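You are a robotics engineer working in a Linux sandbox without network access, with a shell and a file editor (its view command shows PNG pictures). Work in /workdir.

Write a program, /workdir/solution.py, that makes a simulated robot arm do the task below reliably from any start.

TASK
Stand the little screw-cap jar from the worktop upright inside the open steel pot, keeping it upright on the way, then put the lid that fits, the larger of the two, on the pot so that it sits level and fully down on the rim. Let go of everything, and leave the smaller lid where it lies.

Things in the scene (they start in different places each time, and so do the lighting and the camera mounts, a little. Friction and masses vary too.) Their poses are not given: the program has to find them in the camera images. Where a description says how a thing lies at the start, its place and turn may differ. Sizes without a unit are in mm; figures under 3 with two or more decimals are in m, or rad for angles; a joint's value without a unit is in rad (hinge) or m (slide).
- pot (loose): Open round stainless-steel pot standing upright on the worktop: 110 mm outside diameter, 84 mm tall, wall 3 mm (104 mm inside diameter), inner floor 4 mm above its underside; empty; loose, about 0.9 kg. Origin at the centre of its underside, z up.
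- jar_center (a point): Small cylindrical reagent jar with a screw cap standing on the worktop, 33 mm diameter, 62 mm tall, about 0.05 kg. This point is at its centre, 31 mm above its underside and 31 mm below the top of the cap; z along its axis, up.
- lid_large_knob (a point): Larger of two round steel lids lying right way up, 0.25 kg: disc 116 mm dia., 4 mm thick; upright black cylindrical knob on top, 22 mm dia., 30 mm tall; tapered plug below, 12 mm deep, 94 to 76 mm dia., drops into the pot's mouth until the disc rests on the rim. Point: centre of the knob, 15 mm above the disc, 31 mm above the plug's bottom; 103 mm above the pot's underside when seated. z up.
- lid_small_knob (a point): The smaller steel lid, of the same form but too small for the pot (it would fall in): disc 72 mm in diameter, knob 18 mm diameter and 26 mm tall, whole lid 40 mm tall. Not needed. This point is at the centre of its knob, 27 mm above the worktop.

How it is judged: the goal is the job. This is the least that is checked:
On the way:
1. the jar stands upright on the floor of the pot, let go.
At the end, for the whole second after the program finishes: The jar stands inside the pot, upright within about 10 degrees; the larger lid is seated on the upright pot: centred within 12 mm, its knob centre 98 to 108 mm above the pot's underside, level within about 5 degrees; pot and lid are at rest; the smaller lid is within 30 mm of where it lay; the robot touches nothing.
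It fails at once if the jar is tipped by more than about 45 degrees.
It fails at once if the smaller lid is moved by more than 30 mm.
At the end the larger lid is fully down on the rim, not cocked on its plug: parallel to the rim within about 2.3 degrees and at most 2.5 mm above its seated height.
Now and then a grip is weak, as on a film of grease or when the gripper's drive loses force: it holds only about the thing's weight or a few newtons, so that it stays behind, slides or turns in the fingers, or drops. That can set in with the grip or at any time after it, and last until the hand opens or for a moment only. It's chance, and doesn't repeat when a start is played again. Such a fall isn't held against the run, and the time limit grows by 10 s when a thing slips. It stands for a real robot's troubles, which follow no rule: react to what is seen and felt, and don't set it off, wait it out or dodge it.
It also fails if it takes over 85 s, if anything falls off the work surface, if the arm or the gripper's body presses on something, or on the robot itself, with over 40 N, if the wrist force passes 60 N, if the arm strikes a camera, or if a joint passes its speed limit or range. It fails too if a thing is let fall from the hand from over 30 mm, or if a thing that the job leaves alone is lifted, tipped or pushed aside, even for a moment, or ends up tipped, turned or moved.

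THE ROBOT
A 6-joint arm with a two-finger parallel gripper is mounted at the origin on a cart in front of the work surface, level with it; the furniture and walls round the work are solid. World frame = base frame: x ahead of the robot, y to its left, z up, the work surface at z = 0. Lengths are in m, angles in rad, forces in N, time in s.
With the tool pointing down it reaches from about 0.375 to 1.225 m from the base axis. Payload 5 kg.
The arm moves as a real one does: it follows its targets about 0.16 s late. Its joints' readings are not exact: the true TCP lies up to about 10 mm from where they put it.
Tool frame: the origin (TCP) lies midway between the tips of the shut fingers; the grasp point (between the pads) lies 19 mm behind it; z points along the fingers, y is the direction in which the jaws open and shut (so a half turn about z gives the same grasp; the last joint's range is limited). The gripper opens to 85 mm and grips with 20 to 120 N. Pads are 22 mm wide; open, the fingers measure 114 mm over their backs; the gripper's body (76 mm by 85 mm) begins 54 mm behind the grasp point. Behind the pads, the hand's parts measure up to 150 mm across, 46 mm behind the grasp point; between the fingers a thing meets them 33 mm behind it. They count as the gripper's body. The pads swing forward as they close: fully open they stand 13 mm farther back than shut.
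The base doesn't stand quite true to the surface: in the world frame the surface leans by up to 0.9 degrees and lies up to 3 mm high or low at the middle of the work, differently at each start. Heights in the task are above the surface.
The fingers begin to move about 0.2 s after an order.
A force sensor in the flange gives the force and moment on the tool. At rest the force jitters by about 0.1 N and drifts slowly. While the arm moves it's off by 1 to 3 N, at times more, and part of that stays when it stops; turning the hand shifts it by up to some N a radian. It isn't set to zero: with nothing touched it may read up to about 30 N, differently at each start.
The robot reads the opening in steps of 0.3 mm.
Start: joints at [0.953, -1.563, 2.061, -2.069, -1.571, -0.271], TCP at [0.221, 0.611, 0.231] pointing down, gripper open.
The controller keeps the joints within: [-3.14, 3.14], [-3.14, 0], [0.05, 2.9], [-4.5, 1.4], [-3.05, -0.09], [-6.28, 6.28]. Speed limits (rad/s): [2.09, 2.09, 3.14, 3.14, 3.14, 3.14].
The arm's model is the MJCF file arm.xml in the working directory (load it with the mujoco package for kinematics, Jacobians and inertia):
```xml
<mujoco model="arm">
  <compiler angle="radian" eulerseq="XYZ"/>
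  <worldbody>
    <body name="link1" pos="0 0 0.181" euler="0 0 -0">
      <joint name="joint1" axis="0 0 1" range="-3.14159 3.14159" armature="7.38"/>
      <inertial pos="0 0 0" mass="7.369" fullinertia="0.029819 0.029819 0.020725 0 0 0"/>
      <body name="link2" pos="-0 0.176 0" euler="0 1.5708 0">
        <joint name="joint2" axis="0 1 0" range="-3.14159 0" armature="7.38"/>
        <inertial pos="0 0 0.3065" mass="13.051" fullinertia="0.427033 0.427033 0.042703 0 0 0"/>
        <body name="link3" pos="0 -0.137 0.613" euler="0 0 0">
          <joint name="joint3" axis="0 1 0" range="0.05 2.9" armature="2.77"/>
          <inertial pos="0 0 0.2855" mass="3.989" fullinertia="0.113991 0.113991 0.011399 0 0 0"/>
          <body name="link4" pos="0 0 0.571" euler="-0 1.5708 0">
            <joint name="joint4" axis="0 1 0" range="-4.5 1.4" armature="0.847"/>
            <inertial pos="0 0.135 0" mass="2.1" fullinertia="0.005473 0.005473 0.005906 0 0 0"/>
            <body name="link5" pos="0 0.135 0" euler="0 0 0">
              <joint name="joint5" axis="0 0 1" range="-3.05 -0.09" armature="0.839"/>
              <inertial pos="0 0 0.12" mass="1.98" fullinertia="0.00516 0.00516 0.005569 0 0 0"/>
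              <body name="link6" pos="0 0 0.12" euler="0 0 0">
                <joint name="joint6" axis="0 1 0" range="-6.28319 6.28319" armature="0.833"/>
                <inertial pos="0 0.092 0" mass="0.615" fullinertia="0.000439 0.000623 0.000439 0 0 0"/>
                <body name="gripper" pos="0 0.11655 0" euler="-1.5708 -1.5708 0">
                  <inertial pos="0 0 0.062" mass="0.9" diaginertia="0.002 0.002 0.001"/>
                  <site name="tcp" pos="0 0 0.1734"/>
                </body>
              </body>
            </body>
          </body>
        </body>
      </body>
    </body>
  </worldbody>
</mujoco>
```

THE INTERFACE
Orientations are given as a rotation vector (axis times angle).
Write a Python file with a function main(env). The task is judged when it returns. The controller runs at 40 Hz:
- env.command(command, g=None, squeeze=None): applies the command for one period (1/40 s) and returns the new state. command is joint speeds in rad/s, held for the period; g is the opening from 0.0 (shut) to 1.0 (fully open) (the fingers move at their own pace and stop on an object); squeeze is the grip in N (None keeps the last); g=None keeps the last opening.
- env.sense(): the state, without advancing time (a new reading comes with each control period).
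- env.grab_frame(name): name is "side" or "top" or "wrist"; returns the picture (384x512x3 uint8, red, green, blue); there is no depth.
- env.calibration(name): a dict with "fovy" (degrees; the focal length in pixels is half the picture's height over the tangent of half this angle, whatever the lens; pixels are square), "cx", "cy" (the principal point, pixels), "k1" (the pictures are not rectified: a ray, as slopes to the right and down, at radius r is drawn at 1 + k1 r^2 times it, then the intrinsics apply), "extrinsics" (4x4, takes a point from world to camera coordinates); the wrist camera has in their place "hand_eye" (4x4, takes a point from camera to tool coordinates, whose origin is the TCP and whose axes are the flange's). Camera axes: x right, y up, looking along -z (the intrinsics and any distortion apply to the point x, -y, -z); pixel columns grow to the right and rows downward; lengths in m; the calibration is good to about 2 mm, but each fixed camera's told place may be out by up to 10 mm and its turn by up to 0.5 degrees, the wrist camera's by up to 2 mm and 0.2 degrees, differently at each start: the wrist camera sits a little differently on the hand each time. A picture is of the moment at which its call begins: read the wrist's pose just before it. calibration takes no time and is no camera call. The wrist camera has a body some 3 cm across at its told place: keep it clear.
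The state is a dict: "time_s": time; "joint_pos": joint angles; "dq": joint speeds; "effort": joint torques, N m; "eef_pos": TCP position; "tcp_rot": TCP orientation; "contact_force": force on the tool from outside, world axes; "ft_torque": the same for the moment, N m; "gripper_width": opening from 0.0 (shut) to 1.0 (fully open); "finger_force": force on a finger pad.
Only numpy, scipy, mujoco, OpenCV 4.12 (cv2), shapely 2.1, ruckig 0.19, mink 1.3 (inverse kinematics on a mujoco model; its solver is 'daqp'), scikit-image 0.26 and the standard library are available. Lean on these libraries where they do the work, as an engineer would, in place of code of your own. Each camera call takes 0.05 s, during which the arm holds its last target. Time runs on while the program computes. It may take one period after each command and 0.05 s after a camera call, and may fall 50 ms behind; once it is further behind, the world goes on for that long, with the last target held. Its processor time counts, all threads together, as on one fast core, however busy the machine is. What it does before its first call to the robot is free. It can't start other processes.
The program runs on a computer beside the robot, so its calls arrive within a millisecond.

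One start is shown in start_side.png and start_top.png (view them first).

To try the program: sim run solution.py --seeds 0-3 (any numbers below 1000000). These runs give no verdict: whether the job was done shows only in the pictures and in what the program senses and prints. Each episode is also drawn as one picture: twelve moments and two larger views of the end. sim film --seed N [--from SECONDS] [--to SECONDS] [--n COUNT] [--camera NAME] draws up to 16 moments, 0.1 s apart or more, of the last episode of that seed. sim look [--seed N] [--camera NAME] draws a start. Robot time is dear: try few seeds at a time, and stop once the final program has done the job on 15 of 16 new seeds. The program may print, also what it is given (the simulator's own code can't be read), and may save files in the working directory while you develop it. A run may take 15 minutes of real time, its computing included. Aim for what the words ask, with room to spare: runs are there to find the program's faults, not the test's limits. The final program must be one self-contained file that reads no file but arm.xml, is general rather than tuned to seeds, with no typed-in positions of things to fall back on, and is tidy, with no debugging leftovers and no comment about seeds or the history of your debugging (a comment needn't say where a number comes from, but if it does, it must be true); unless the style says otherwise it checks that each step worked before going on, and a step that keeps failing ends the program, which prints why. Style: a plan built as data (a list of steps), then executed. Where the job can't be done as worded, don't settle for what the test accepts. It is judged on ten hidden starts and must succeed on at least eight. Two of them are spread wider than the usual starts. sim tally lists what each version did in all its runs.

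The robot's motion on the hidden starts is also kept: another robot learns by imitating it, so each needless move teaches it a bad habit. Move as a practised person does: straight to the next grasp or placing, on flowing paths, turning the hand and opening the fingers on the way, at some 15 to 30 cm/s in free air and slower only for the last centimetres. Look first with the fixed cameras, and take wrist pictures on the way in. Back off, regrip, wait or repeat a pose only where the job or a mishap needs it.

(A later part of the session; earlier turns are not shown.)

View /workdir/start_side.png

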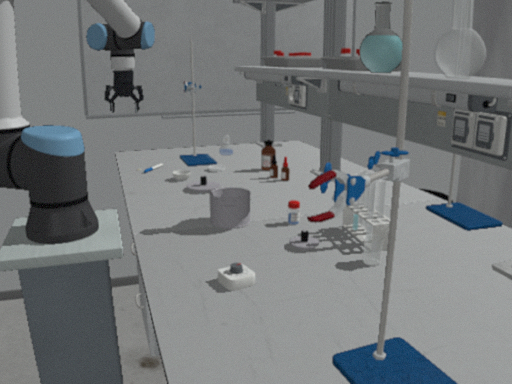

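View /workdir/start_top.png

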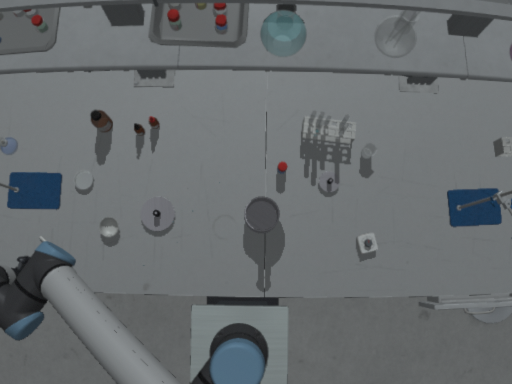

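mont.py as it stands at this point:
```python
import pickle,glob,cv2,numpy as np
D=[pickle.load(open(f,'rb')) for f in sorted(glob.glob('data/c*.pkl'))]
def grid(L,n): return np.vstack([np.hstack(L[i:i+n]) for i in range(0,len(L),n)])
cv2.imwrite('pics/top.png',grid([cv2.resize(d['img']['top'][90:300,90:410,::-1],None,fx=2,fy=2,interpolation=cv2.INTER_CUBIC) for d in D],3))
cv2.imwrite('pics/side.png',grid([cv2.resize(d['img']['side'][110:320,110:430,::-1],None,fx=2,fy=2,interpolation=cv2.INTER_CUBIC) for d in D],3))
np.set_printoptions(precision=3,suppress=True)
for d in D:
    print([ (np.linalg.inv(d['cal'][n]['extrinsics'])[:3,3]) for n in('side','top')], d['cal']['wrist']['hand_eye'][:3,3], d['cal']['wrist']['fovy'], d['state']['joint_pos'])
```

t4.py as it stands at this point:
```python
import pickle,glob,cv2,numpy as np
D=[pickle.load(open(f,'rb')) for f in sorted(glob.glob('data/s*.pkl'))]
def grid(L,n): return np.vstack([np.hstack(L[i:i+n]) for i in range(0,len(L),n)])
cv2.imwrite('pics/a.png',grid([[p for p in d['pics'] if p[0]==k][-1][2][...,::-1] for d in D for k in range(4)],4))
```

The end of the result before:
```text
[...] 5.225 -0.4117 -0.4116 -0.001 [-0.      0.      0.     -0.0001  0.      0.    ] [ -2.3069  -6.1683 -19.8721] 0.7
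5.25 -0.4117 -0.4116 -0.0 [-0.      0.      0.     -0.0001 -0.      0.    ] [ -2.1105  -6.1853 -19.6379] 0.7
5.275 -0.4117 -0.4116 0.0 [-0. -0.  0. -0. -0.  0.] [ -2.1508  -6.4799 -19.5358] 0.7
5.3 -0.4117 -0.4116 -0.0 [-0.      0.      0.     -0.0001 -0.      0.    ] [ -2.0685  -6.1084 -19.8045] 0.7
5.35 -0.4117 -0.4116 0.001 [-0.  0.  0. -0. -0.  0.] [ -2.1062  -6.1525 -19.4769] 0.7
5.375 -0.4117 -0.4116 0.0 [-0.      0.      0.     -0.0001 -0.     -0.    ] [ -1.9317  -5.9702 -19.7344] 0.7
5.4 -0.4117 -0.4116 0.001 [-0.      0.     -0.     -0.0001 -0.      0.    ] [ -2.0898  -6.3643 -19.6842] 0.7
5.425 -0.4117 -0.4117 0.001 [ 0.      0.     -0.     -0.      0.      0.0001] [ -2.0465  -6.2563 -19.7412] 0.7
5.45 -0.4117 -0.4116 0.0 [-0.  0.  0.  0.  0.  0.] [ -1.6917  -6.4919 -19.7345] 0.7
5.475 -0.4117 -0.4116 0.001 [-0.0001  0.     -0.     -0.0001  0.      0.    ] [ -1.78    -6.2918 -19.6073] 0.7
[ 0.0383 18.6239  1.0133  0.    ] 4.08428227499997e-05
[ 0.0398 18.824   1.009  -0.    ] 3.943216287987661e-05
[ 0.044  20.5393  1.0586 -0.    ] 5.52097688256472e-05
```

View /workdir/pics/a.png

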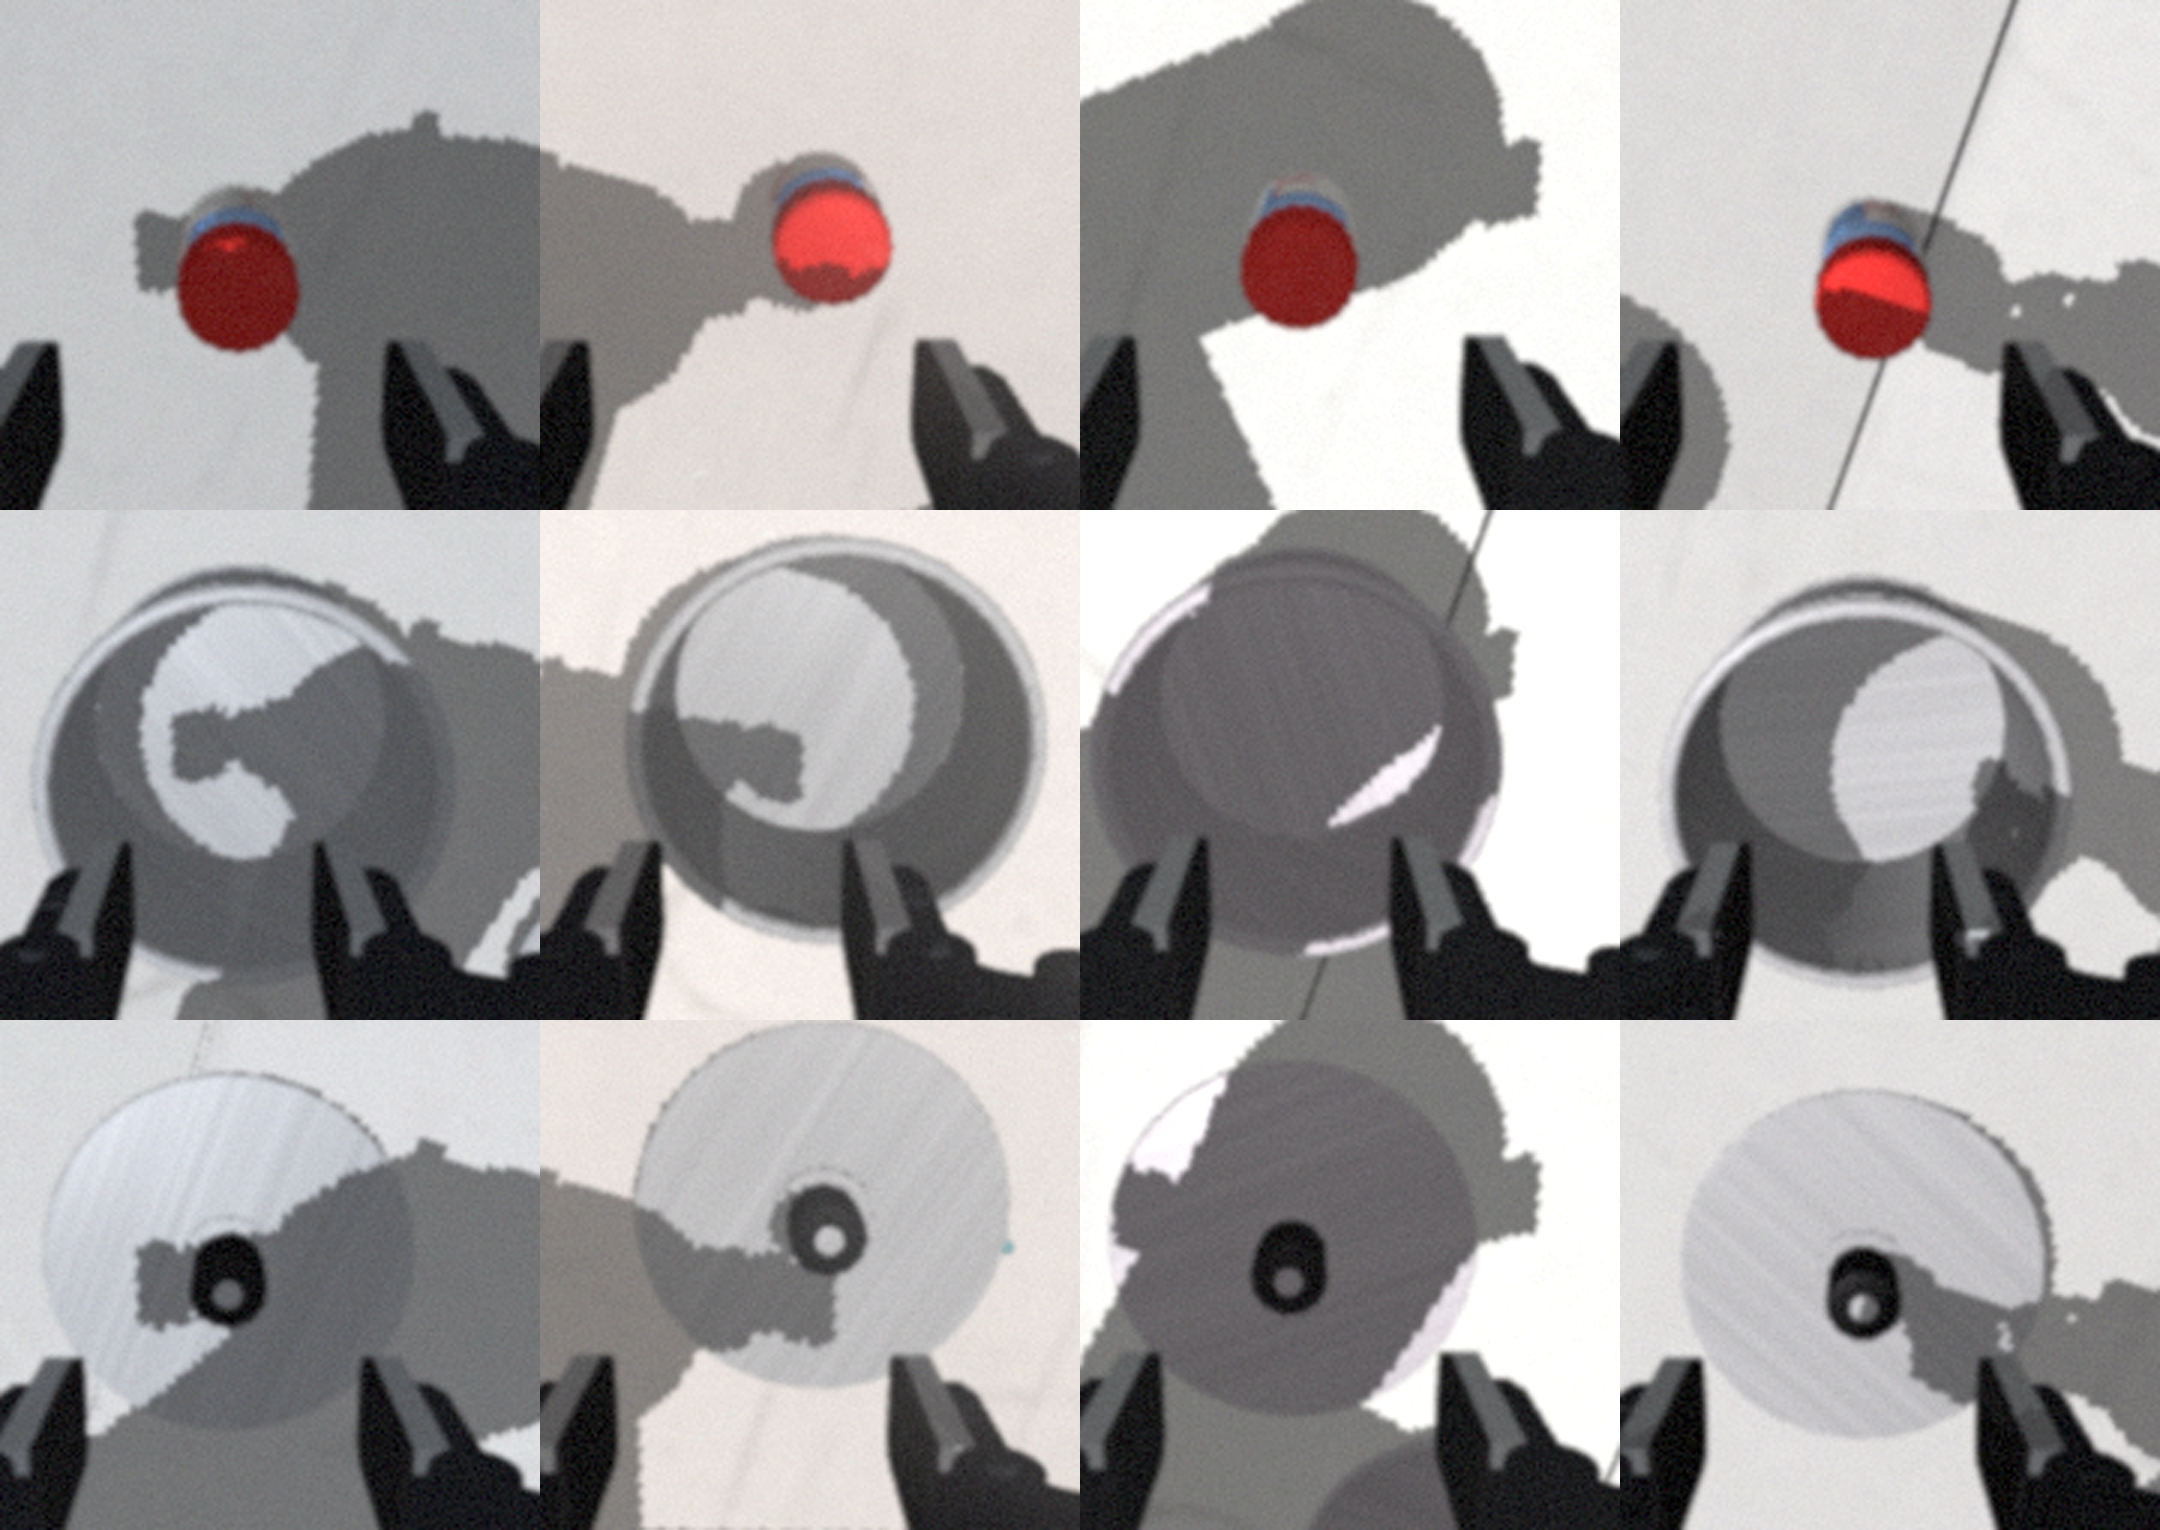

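```bash
cd /workdir; cat > p_head.py <<'E'
"""Stand the jar in the pot, then put the larger lid on the pot.

The fixed cameras find the things roughly, the wrist camera refines each one on the way in and
watches it while it is carried, and the force sensor ends each placing. The job itself is the list
PLAN near the end of this file.
"""
from dataclasses import dataclass, field
from functools import cached_property
from typing import Callable

import cv2
import mink
import mujoco
import numpy as np
import ruckig
from scipy.optimize import least_squares
from scipy.spatial.transform import Rotation
from skimage.measure import find_contours

cv2.setNumThreads(1)

# The things (m). Each is located by the centre of its top: cap, knob or rim.
JAR_HEIGHT, CAP_RADIUS, CAP_HEIGHT = 0.062, 0.0165, 0.014
POT_HEIGHT, POT_FLOOR, POT_INNER, POT_OUTER = 0.084, 0.004, 0.052, 0.055
LID_HEIGHT, LID_RADIUS, PLUG_DEPTH = 0.046, 0.058, 0.012
KNOB_HEIGHT, KNOB_RADIUS, SMALL_LID_RADIUS = 0.030, 0.011, 0.036
WORKTOP = ((0.27, -0.60), (0.85, 0.60))  # corners of the area searched
UP = np.array([0.0, 0.0, 1.0])


class StepFailed(Exception):
    """A step did not have the effect it should."""


E
cat > p_vis.py <<'E'
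# ---------------------------------------------------------------- pictures

def unit(v):
    return v / np.linalg.norm(v, axis=-1, keepdims=True)


def grid(*axes):
    """All combinations of the given values, one per row."""
    return np.stack(np.meshgrid(*axes, indexing="ij"), -1).reshape(-1, len(axes))


def span(half, step):
    n = round(half / step)
    return np.arange(-n, n + 1) * step


def leaning(slope):
    """Unit axis that leans from the vertical by the given x and y slopes."""
    return unit(np.concatenate([slope, np.ones_like(slope[..., :1])], -1))


def spokes(axis, count):
    """Unit vectors spread evenly round each axis."""
    u = unit(np.cross([0.0, 1.0, 0.0], axis))[..., None, :]
    angle = np.linspace(0, 2 * np.pi, count, endpoint=False)[:, None]
    return u * np.cos(angle) + np.cross(axis[..., None, :], u) * np.sin(angle)


def sample(image, pixels, interpolation=cv2.INTER_LINEAR):
    """Image values at a 2-D array of pixel positions; zero outside the picture."""
    return cv2.remap(image, pixels.astype(np.float32), None, interpolation)


def log_image(image):
    """Smoothed log colours, in which an edge is about as strong in shadow as in light."""
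    return cv2.log(cv2.GaussianBlur(image.astype(np.float32), (0, 0), 0.8) + 20)


def edge_field(log, soft):
    """Per pixel: gradient direction, signed (2 channels) and as a doubled angle (2 channels).

    Strengths saturate above `soft`, so that a faint outline counts as much as a hard shadow.
    """
    gx, gy = cv2.Sobel(log, -1, 1, 0, scale=1 / 8), cv2.Sobel(log, -1, 0, 1, scale=1 / 8)
    mean = np.full((1, 3), 1 / 3)
    x, y, xx, yy, xy = (cv2.transform(g, mean) for g in (gx, gy, gx * gx, gy * gy, gx * gy))
    energy = xx + yy + soft ** 2
    size = np.sqrt(energy)
    return cv2.merge([x / size, y / size, (xx - yy) / energy, 2 * xy / energy])


def redness(image):
    """Excess of red over the other colours, as a share of the red."""
    red, green, blue = cv2.split(image.astype(np.float32))
    return (red - np.maximum(green, blue)) / (red + 10)


class View:
    """A picture together with the lens and the pose of the camera that took it."""

    def __init__(self, image, lens, camera_to_world):
        self.image = image
        self.focal = image.shape[0] / 2 / np.tan(np.radians(lens["fovy"]) / 2)
        self.centre, self.k1 = np.array([lens["cx"], lens["cy"]]), lens["k1"]
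        self.axes = camera_to_world[:3, :3] * [1, -1, -1]
        self.eye = camera_to_world[:3, 3]

    @cached_property
    def log(self):
        return log_image(self.image)

    @cached_property
    def edges(self):
        return edge_field(self.log, 0.008)

    def project(self, points):
        p = (points - self.eye) @ self.axes
        x, y = p[..., 0] / p[..., 2], p[..., 1] / p[..., 2]
        scale = self.focal * (1 + self.k1 * (x * x + y * y))
        return np.stack([x * scale + self.centre[0], y * scale + self.centre[1]], -1)

    def rays(self, pixels):
        drawn = slope = (pixels - self.centre) / self.focal
        for _ in range(5):
            slope = drawn / (1 + self.k1 * (slope ** 2).sum(-1, keepdims=True))
        return leaning(slope) @ self.axes.T

    def hit(self, rays, point, normal=UP):
        """Where rays from the camera meet the plane through `point`."""
        return self.eye + rays * ((point - self.eye) @ normal / (rays @ normal))[..., None]

    def edge_match(self, points, normals, rising=False):
        """Mean evidence, per row of points, for an edge across the normals (brightening if `rising`)."""
        pixels = self.project(points)
        d = self.project(points + 0.001 * normals) - pixels
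        size = np.hypot(d[..., 0], d[..., 1])
        x, y = d[..., 0] / size, d[..., 1] / size
        e = sample(self.edges, pixels)
        match = e[..., 0] * x + e[..., 1] * y if rising else e[..., 2] * (x * x - y * y) + e[..., 3] * 2 * x * y
        return np.maximum(match, 0).mean(-1)

    def circle_edge(self, centre, axis, radius, reach, rising=False):
        """Rays to the edge points nearest a circle, within `reach` of it, and the share of it they cover."""
        out, step = spokes(axis, 90), 0.00025
        offsets = span(reach + step, step)
        radii = radius + offsets[:, None]
        half = 0.0005
        outer, inner = (sample(self.log, self.project(centre + out[:, None] * (radii + d)), cv2.INTER_CUBIC)
                        for d in (half, -half))
        jump = outer - inner
        strength = jump.mean(-1) if rising else np.sqrt((jump ** 2).mean(-1))
        strength[(np.minimum(outer, inner).max(-1) < np.log(48)).any(-1)] = 0  # fingers, or out of view
        best = (strength * (1 - 0.5 * (offsets / reach) ** 2)).argmax(-1).clip(1, len(offsets) - 2)
        a, b, c = (strength[np.arange(len(out)), best + i] for i in (-1, 0, 1))
        found = (b > 0.012) & (best > 1) & (best < len(offsets) - 2)
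        shift = np.clip(0.5 * (c - a) / np.maximum(2 * b - a - c, 1e-6), -1, 1)
        points = centre + out * (radius + offsets[best] + shift * step)[:, None]
        return unit(points[found] - self.eye), found.mean()


# ---------------------------------------------------------------- fixed cameras

class Overhead:
    """The top picture redrawn as maps of the worktop, at the height of whatever is sought."""
    STEP = 0.003

    def __init__(self, view):
        self.view = view
        xs, ys = (np.arange(low, high, self.STEP) for low, high in zip(*WORKTOP))
        self.xy = np.stack(np.meshgrid(xs, ys), -1)

    def at(self, height):
        return sample(self.view.image, self.view.project(np.insert(self.xy, 2, height, -1)))

    def _kernel_grid(self, radius):
        x, y = np.meshgrid(*[span(radius + 2 * self.STEP, self.STEP)] * 2)
        return x, y, np.hypot(x, y) + 1e-9

    def mean(self, values, inner, outer):
        """Mean of the values in an annulus round each place."""
        _, _, r = self._kernel_grid(outer)
        mask = (r >= inner) & (r <= outer)
        return cv2.filter2D(values, -1, mask / mask.sum())

    def ring(self, edges, radius):
        """Evidence for a circular edge round each place."""
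        x, y, r = self._kernel_grid(radius)
        weight = np.exp(-0.5 * ((r - radius) / 0.002) ** 2)
        weight /= weight.sum() * r ** 2
        return (cv2.filter2D(edges[..., 2], -1, weight * (x * x - y * y))
                + cv2.filter2D(edges[..., 3], -1, weight * 2 * x * y))

    def peaks(self, score, height, count=1):
        """The best local maxima, as (score, point)."""
        top = score == cv2.dilate(score, np.ones((11, 11)))
        return [(score[top][i], np.append(self.xy[top][i], height)) for i in np.argsort(-score[top])[:count]]

    def jar(self):
        red = np.clip(redness(self.at(JAR_HEIGHT)) / 0.5, 0, 1)
        return self.peaks(self.mean(red, 0, 0.016) - self.mean(red, 0.020, 0.026), JAR_HEIGHT)[0]

    def lid(self):
        """A dark knob amid a plain disc of the larger radius."""
        grey = self.at(LID_HEIGHT - KNOB_HEIGHT / 3).max(-1).astype(np.float32) + 1
        knob = 1 - self.mean(grey, 0, 0.010) / self.mean(grey, 0.018, 0.028)
        knob = cv2.dilate(np.clip(knob / 0.3, 0, 1), np.ones((3, 3)))
        edges = edge_field(log_image(self.at(LID_HEIGHT - KNOB_HEIGHT)), 0.007)
        plain = 1 - self.mean(np.hypot(edges[..., 2], edges[..., 3]), 0.028, 0.046)
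        return self.peaks(self.ring(edges, LID_RADIUS) * knob * plain, LID_HEIGHT)[0]

    def pot(self, side):
        """A ring at rim height that the side camera sees as a tall cylinder, unlike a round shadow."""
        edges = edge_field(log_image(self.at(POT_HEIGHT)), 0.012)
        rings = self.peaks(self.ring(edges, (POT_INNER + POT_OUTER) / 2), POT_HEIGHT, 6)
        return max(((score * pot_outline_match(side, top), top) for score, top in rings), key=lambda c: c[0])

    def clutter(self, points):
        """How much there is besides bare worktop under each row of points (0 to 1)."""
        e = sample(edge_field(self.view.log, 0.02), self.view.project(points))
        return np.hypot(e[..., 2], e[..., 3]).mean(-1)


def pot_outline_match(side, top):
    """How well the side picture shows both walls and the rim of a pot whose top is near `top`."""
    across = unit(np.cross(top - side.eye, UP))
    tops = (top + grid(span(0.03, 0.002), span(0.024, 0.003)) @ [across, UP])[:, None]
    drops = np.linspace(0.008, POT_HEIGHT - 0.004, 12)[:, None] * UP
    left, right = (side.edge_match(tops - drops + POT_OUTER * n, n) for n in (across, -across))
    out = spokes(UP, 24)
    return (np.minimum(left, right) + side.edge_match(tops + POT_OUTER * out, UP)).max() / 2


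# ---------------------------------------------------------------- wrist camera

@dataclass
class Sighting:
    """The centre of a thing's top and its axis, from one picture."""
    top: np.ndarray
    axis: np.ndarray = field(default_factory=UP.copy)


def sight_jar(view, guess, reach):
    """Fit the outline of the cap to the red patches that could lie within `reach` of the guess."""
    _, labels, boxes, middles = cv2.connectedComponentsWithStats((redness(view.image) > 0.35).astype(np.uint8))
    out, found = spokes(UP, 24), []
    for label, ((x, y, w, h, area), middle) in enumerate(zip(boxes[1:], middles[1:]), 1):
        whole = min(x, y) > 4 and x + w < labels.shape[1] - 4 and y + h < labels.shape[0] - 4
        start = view.hit(view.rays(middle), guess)
        if area < 200 or not whole or np.linalg.norm(start - guess) > 2 * reach:
            continue
        crop = np.s_[y - 4:y + h + 4, x - 4:x + w + 4]
        chroma = view.image[crop].astype(np.float32) @ np.float32([1, -0.5, -0.5])
        chroma *= cv2.dilate((labels[crop] == label).astype(np.uint8), np.ones((5, 5)))
        level = np.maximum(cv2.dilate(chroma, np.ones((5, 5))) / 2, 15)
        contours = find_contours(chroma - level, 0)
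        if not contours:
            continue
        rays = view.rays(np.vstack(contours)[:, ::-1] + [x - 4, y - 4])

        def misfit(top):
            """In each direction, how far the patch sticks out beyond the cap's upper and lower edges."""
            ends = [((view.hit(rays, end) - end) @ out.T).max(0) for end in (top, top - CAP_HEIGHT * UP)]
            return (np.minimum(*ends) - CAP_RADIUS) * 1000

        fit = least_squares(misfit, start, x_scale=0.001, method="lm", max_nfev=40)
        if fit.fun.std() < 0.6 and np.linalg.norm(fit.x - guess) < reach:
            found.append(Sighting(fit.x))
    return min(found, key=lambda s: np.linalg.norm(s.top - guess), default=None)


def sight_pot(view, guess, reach):
    """Search round the guess for the rim, a band lighter than the inside, and fit its inner edge."""
    out = spokes(UP, 28)
    along = (guess - view.eye) / (guess - view.eye)[2]
    top = guess
    for wide, step, deep in ((reach, reach / 8, 0.008), (0.003, 0.001, 0.008)):
        shifts = grid(span(wide, step), span(wide, step), span(deep, 2 * step)) @ [[1, 0, 0], [0, 1, 0], along]
        tops = (top + shifts)[:, None]
        score = (view.edge_match(tops + POT_INNER * out, out, rising=True)
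                 + 0.5 * view.edge_match(tops + POT_OUTER * out, out))
        top = tops[score.argmax(), 0]
    for band in (0.002, 0.0012):
        rays, cover = view.circle_edge(top, UP, POT_INNER, band, rising=True)
        if cover < 0.5:
            return None
        fit = least_squares(lambda p: (np.linalg.norm(view.hit(rays, p) - p, axis=-1) - POT_INNER) * 1000,
                            top, x_scale=0.001, loss="soft_l1", f_scale=0.2, max_nfev=8)
        top = fit.x
    return Sighting(top) if cover * np.mean(np.abs(fit.fun) < 0.5) > 0.5 else None


def find_stud(view, guess, reach):
    """Ray to the steel stud in the middle of the black knob top nearest the guess."""
    grey = cv2.transform(view.log, np.full((1, 3), 1 / 3))
    size = int(view.focal * 1.5 * KNOB_RADIUS / np.linalg.norm(guess - view.eye)) | 1
    lift = cv2.morphologyEx(grey, cv2.MORPH_TOPHAT, np.ones((size, size)))
    _, _, boxes, middles = cv2.connectedComponentsWithStats((lift > 0.3).astype(np.uint8))
    out, found = spokes(UP, 16), []
    for (_, _, w, h, area), middle in zip(boxes[1:], middles[1:]):
        ray = view.rays(middle)
        top = view.hit(ray, guess)
        if area < 0.12 * size ** 2 or area < 0.6 * w * h or np.linalg.norm(top - guess) > reach:
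            continue
        stud, knob = sample(grey, view.project(top + np.array([0.2, 0.72])[:, None, None] * KNOB_RADIUS * out))
        if knob.max() < stud.mean() - 0.2:
            found.append((np.linalg.norm(top - guess), ray))
    return min(found, key=lambda f: f[0], default=(None, None))[1]


def sight_lid(view, guess, reach, heights=0.015, slopes=0.06):
    """Find the knob's stud, then the height and lean at which the disc's edge matches the picture."""
    stud = find_stud(view, guess, reach)
    if stud is None:
        return None

    def pose(p):
        """Knob top, disc centre and axis, from (height of the knob top, x slope, y slope)."""
        top, axis = view.eye + stud * (p[..., :1] - view.eye[2]) / stud[2], leaning(p[..., 1:])
        return top, top - KNOB_HEIGHT * axis, axis

    trials = grid(guess[2] + span(heights, 0.003), span(slopes, 0.03), span(slopes, 0.03))
    _, discs, axes = pose(trials)
    out = spokes(axes, 36)
    p = trials[view.edge_match(discs[:, None] + LID_RADIUS * out, out).argmax()]
    for band in (0.0025, 0.0012):
        rays, cover = view.circle_edge(*pose(p)[1:], LID_RADIUS, band)
        if cover < 0.35:
            return None

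        def misfit(p):
            _, disc, axis = pose(p)
            return (np.linalg.norm(view.hit(rays, disc, axis) - disc, axis=-1) - LID_RADIUS) * 1000

        fit = least_squares(misfit, p, x_scale=[0.001, 0.02, 0.02], loss="soft_l1", f_scale=0.2, max_nfev=8)
        p = fit.x
    top, _, axis = pose(p)
    return Sighting(top, axis) if cover * np.mean(np.abs(fit.fun) < 0.5) > 0.35 else None


E
cat p_head.py p_vis.py > vis.py
cat > t6.py <<'E'
import pickle,glob,time
from vis import *
np.set_printoptions(precision=4,suppress=True,linewidth=200)
for f in sorted(glob.glob('data/c*.pkl')):
    d=pickle.load(open(f,'rb'));t0=time.process_time()
    t,s=(View(d['img'][n],d['cal'][n],np.linalg.inv(d['cal'][n]['extrinsics'])) for n in('top','side'))
    o=Overhead(t);r=(o.jar(),o.lid(),o.pot(s));t1=time.process_time()-t0
    pk=o.peaks; o.peaks=lambda sc,h,count=1:[pk(sc,h,2)[1]]; l2=o.lid()[0];o.peaks=pk
    e=edge_field(log_image(o.at(POT_HEIGHT)), 0.012)
    print(*[(round(float(a),2),b[:2]) for a,b in r],round(float(l2),2),np.sort([a*pot_outline_match(s,b) for a,b in pk(o.ring(e,.0535),.084,6)])[-2].round(2),round(t1,2))
for f in sorted(glob.glob('data/s*.pkl')):
    d=pickle.load(open(f,'rb'));print()
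    for k,s,im in d['pics']:
        T=np.eye(4);T[:3,:3]=Rotation.from_rotvec(s['tcp_rot']).as_matrix();T[:3,3]=s['eef_pos']
        v=View(im,d['cal']['wrist'],T@d['cal']['wrist']['hand_eye'])
        n,z,fn=[('jar',.062,sight_jar),('pot',.084,sight_pot),('lid',.046,sight_lid),('lid',.046,sight_lid)][k]
        g=np.r_[d[n],z]
        if np.linalg.norm(g[:2]-s['eef_pos'][:2])>.25:continue
        t0=time.process_time();r=fn(v,g,.024 if k==1 else .05);t0=time.process_time()-t0
        print(n,((s['eef_pos']-g)*1000).round(),None if r is None else (((r.top-g)*1000).round(1),np.degrees(r.axis[:2]).round(1)),round(t0*1000))
E
OMP_NUM_THREADS=1 OPENBLAS_NUM_THREADS=1 python3 t6.py
```

```text
(0.91, array([0.642, 0.186])) (0.73, array([0.408, 0.306])) (0.66, array([0.501, 0.078])) 0.15 0.24 0.55
(0.93, array([ 0.504, -0.36 ])) (0.41, array([0.564, 0.045])) (0.59, array([ 0.456, -0.045])) 0.17 0.19 0.27
(0.93, array([ 0.57, -0.06])) (0.65, array([ 0.606, -0.213])) (0.58, array([0.474, 0.063])) 0.17 0.55 0.22
(0.93, array([0.609, 0.345])) (0.5, array([ 0.51 , -0.111])) (0.67, array([0.561, 0.075])) 0.16 0.61 0.19
(0.92, array([0.573, 0.15 ])) (0.52, array([ 0.573, -0.285])) (0.65, array([ 0.543, -0.084])) 0.18 0.65 0.24
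(0.9, array([ 0.684, -0.03 ])) (0.7, array([0.531, 0.258])) (0.68, array([ 0.435, -0.063])) 0.17 0.37 0.22
(0.84, array([0.564, 0.09 ])) (0.53, array([ 0.558, -0.411])) (0.68, array([ 0.447, -0.012])) 0.19 0.64 0.21
(0.93, array([ 0.591, -0.381])) (0.61, array([ 0.69 , -0.006])) (0.67, array([0.471, 0.042])) 0.18 0.2 0.19
(0.93, array([ 0.615, -0.117])) (0.53, array([ 0.603, -0.222])) (0.69, array([0.474, 0.042])) 0.18 0.21 0.24
(0.94, array([ 0.609, -0.156])) (0.46, array([0.663, 0.219])) (0.65, array([ 0.51 , -0.027])) 0.18 0.58 0.22
(0.88, array([0.615, 0.168])) (0.52, array([ 0.48 , -0.273])) (0.62, array([0.429, 0.009])) 0.17 0.18 0.21
(0.91, array([0.477, 0.276])) (0.33, array([0.591, 0.021])) (0.58, array([0.414, 0.045])) 0.15 0.18 0.18

jar [-145.   99.  100.] (array([  7.7, -16.2,  -7.5]), array([0., 0.])) 11
jar [-87.  60.  83.] (array([  2.4, -13.1,  -8.3]), array([0., 0.])) 7
jar [-43.  29.  70.] (array([-2.1, -9.6, -6.4]), array([0., 0.])) 7
jar [-14.  10.  62.] (array([-4.5, -7.5, -5.4]), array([0., 0.])) 6
jar [-2.  1. 59.] (array([-5.7, -6.8, -6.5]), array([0., 0.])) 6
jar [-0.  0. 58.] (array([-5.9, -6.7, -6.5]), array([0., 0.])) 6
jar [-0. -0. 58.] (array([-5.9, -6.7, -6.3]), array([0., 0.])) 6
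pot [ 35. 193.  45.] None 92
pot [ 21. 117.  53.] None 25
pot [ 9. 48. 61.] (array([-1.6, -6.5,  6.5]), array([0., 0.])) 33
pot [ 2.  9. 65.] (array([-1.9, -6.9,  5.9]), array([0., 0.])) 33
pot [ 0.  0. 66.] (array([-1.9, -6.8,  6. ]), array([0., 0.])) 38
pot [-0. -0. 66.] (array([-1.8, -6.9,  6.1]), array([0., 0.])) 43
lid [ 50. 187. 104.] None 9
lid [ 42. 154.  99.] None 8
lid [23. 85. 88.] (array([ 0.2, -2.5, 10.2]), array([ 0.7, -2. ])) 33
lid [ 6. 22. 78.] (array([-1.3, -2.1,  8.9]), array([-1.4, -0.7])) 34
lid [ 0.  1. 74.] (array([-3. , -2.9,  3.7]), array([-0.3,  0.2])) 32
lid [ 0. -0. 74.] (array([-2.9, -2.8,  3.9]), array([-0.2,  0.6])) 25
lid [ 0. -0. 74.] (array([-2.9, -2.9,  4.2]), array([-0.4,  0.4])) 29
lid [ 0. -0. 72.] (array([-2.9, -2.8,  4.2]), array([-0.2,  0.5])) 28
lid [ 0. -0. 54.] (array([-2.9, -2.7,  4.1]), array([-0.4,  0.5])) 30
lid [-0.  0. 30.] (array([-2.8, -2.4,  5.3]), array([-0.5,  0.1])) 28
lid [-0.  0. 24.] (array([-1.6, -2.1,  8.1]), array([-1.3, -0.2])) 28
lid [-0.  0. 24.] (array([-2.8, -2.5,  5.5]), array([-0.4,  0.2])) 30

jar [-141.  144.   96.] None 4
jar [-93.  95.  83.] (array([ 16.7, -24.8, -11.3]), array([0., 0.])) 8
jar [-54.  55.  72.] (array([ 13.8, -22.5, -12.8]), array([0., 0.])) 8
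jar [-25.  26.  65.] (array([ 11.1, -21.2, -15.7]), array([0., 0.])) 8
jar [-8.  8. 60.] (array([  9.2, -19.7, -16.6]), array([0., 0.])) 10
jar [-1.  1. 58.] (array([  8.6, -18.7, -15.9]), array([0., 0.])) 10
jar [ 0. -0. 58.] (array([  8.5, -18.6, -16. ]), array([0., 0.])) 8
jar [ 0.  0. 58.] (array([  8.4, -18.6, -16.3]), array([0., 0.])) 7
pot [139. 106.  37.] None 42
pot [109.  83.  43.] None 21
pot [51. 38. 56.] None 25
pot [ 8.  6. 64.] (array([ 12.9, -17. ,   3.1]), array([0., 0.])) 26
pot [ 0.  0. 66.] (array([ 13. , -17. ,   3.1]), array([0., 0.])) 27
pot [ 0. -0. 66.] (array([ 13.2, -17.2,   3.4]), array([0., 0.])) 24
lid [  92. -226.  104.] (array([ 17.4, -15.8,   4.1]), array([-0.3,  1.4])) 21
lid [  83. -204.  101.] (array([ 17.2, -15.4,   4. ]), array([-0.1,  1.3])) 27
lid [  61. -147.   94.] (array([ 18. , -15.7,   6.6]), array([-0.7,  1.3])) 31
lid [ 32. -76.  84.] (array([ 17.6, -14.6,   6.3]), array([-0.7,  1.1])) 30
lid [  9. -22.  77.] (array([ 17.4, -14.2,   5.9]), array([-0.8, -0.1])) 31
lid [ 1. -2. 74.] (array([ 17.4, -14. ,   6.2]), array([-0.9, -0.6])) 29
lid [ 0. -0. 74.] (array([ 17.4, -13.9,   6.1]), array([-0.8, -0.5])) 25
lid [ 0.  0. 74.] (array([ 17.5, -13.9,   6.4]), array([-0.8, -0.6])) 23
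lid [ 0.  0. 72.] (array([ 17.3, -14. ,   6.2]), array([-1. , -0.7])) 22
lid [ 0.  0. 54.] (array([ 17.2, -13.9,   6. ]), array([-0.9, -0.5])) 28
lid [ 0. -0. 30.] (array([ 17.1, -13.8,   6.2]), array([-0.7, -0.5])) 28
lid [ 0. -0. 24.] (array([ 17. , -13.9,   6.1]), array([-0.9, -0.4])) 25
lid [ 0.  0. 24.] (array([ 16.9, -13.8,   6.1]), array([-1. , -0.5])) 24

jar [-68. 236.  85.] None 3
jar [-51. 176.  78.] (array([ -0.2, -15.2, -14.5]), array([0., 0.])) 7
jar [-36. 124.  72.] (array([ -1.6, -11.7, -15.8]), array([0., 0.])) 5
jar [-23.  81.  67.] (array([ -3. ,  -8.3, -16.7]), array([0., 0.])) 5
jar [-14.  48.  63.] (array([ -4. ,  -5.2, -17.2]), array([0., 0.])) 5
jar [-7. 24. 61.] (array([ -4.6,  -3.1, -18.1]), array([0., 0.])) 5
jar [-3. 10. 59.] (array([ -4.7,  -1.5, -17.2]), array([0., 0.])) 5
jar [-1.  2. 58.] (array([ -4.8,  -0.8, -16.8]), array([0., 0.])) 5
jar [-0.  0. 58.] (array([ -4.9,  -0.6, -16.7]), array([0., 0.])) 5
jar [-0.  0. 58.] (array([ -4.8,  -0.6, -16.5]), array([0., 0.])) 5
jar [-0.  0. 58.] (array([ -4.8,  -0.6, -16.5]), array([0., 0.])) 5
pot [  28. -182.   49.] None 49
pot [  17. -106.   56.] (array([0.1, 0.2, 1.8]), array([0., 0.])) 26
pot [  7. -43.  62.] (array([ 2.1, -1.2,  4.8]), array([0., 0.])) 25
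pot [ 1. -9. 65.] (array([1.9, 0.9, 0.7]), array([0., 0.])) 28
pot [ 0. -0. 66.] (array([ 1.4,  1.6, -1.1]), array([0., 0.])) 27
pot [ 0.  0. 66.] (array([ 1.4,  1.5, -0.6]), array([0., 0.])) 24
pot [ 0.  0. 66.] (array([ 1.3,  1.5, -1.2]), array([0., 0.])) 25
lid [-105.  -90.  103.] (array([-1.9,  0.4,  4.5]), array([-1.7, -0.8])) 25
lid [-69. -60.  94.] (array([-0.3,  0.9,  3.9]), array([-1.1, -1.8])) 25
lid [-17. -15.  79.] (array([-0.6,  3.2,  5.1]), array([-2.3, -0.4])) 24
lid [-1. -0. 74.] (array([-0.9,  3.5,  4.6]), array([-2.4, -0.3])) 23
lid [-0. -0. 74.] (array([-0.7,  3.6,  4.6]), array([-2.1, -0.1])) 23
lid [ 0.  0. 72.] (array([-0.9,  3.5,  4.4]), array([-2.4, -0.1])) 18
lid [ 0. -0. 54.] (array([-0.8,  3.8,  4.8]), array([-2.1,  0.1])) 16
lid [-0.  0. 30.] (array([-1.1,  3.8,  4.3]), array([-2.3, -0.1])) 17
lid [-0.  0. 24.] (array([-1.1,  3.8,  4.6]), array([-2.2, -0.3])) 22
lid [ 0.  0. 24.] (array([-1.1,  3.8,  4.5]), array([-2.2, -0.1])) 20

jar [-88. 171.  86.] (array([ -1.6, -30.6, -15.4]), array([0., 0.])) 7
jar [-60. 115.  77.] (array([ -4.7, -26. , -16.7]), array([0., 0.])) 7
jar [-36.  70.  70.] (array([ -7.1, -20.8, -16. ]), array([0., 0.])) 7
jar [-19.  36.  64.] (array([ -9.3, -17.3, -16.4]), array([0., 0.])) 6
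jar [-8. 15. 60.] (array([-11. , -15.4, -18.4]), array([0., 0.])) 6
jar [-2.  4. 59.] (array([-12. , -13.9, -19.2]), array([0., 0.])) 6
jar [-0.  0. 58.] (array([-11.9, -13.3, -18.2]), array([0., 0.])) 8
jar [ 0.  0. 58.] (array([-11.9, -13.2, -18.3]), array([0., 0.])) 8
jar [-0.  0. 58.] (array([-12.1, -13.2, -18.5]), array([0., 0.])) 10
pot [  94. -120.   37.] None 30
pot [ 67. -86.  45.] None 20
pot [ 23. -29.  59.] (array([-6.9, -7.6,  0.4]), array([0., 0.])) 24
pot [ 1. -2. 66.] (array([-6. , -8.5,  0.6]), array([0., 0.])) 27
pot [ 0. -0. 66.] (array([-5.9, -8.7,  0.8]), array([0., 0.])) 28
pot [-0.  0. 66.] (array([-5.9, -8.7,  0.7]), array([0., 0.])) 28
lid [-103.  216.   98.] None 8
lid [-72. 151.  91.] (array([-5.1, -7.4,  8.2]), array([-0.7, -0.9])) 27
lid [-39.  82.  83.] (array([-5. , -8.6,  6.3]), array([-0.8, -1.1])) 27
lid [-14.  29.  77.] (array([-5. , -8.4,  5.3]), array([-1.6,  0.5])) 33
lid [-2.  4. 74.] (array([-3.4, -7.6,  1.2]), array([2.2, 1.2])) 35
lid [-0.  0. 74.] (array([-3.6, -7.5,  0.9]), array([2. , 1.1])) 35
lid [-0.  0. 74.] (array([-3.9, -7.8,  1.4]), array([1.6, 0.7])) 30
lid [ 0. -0. 72.] (array([-4.6, -8.5,  2.8]), array([ 0.1, -0.4])) 35
lid [ 0. -0. 54.] (array([-5.7, -7.8,  3.1]), array([-1.2,  0.1])) 33
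lid [-0.  0. 30.] (array([-5.8, -7.9,  3.1]), array([-1.2, -0.3])) 22
lid [-0.  0. 24.] (array([-6.1, -7.7,  3. ]), array([-1.4, -0. ])) 27
lid [-0.  0. 24.] (array([-6.1, -7.8,  3.1]), array([-1.5, -0.3])) 22
```

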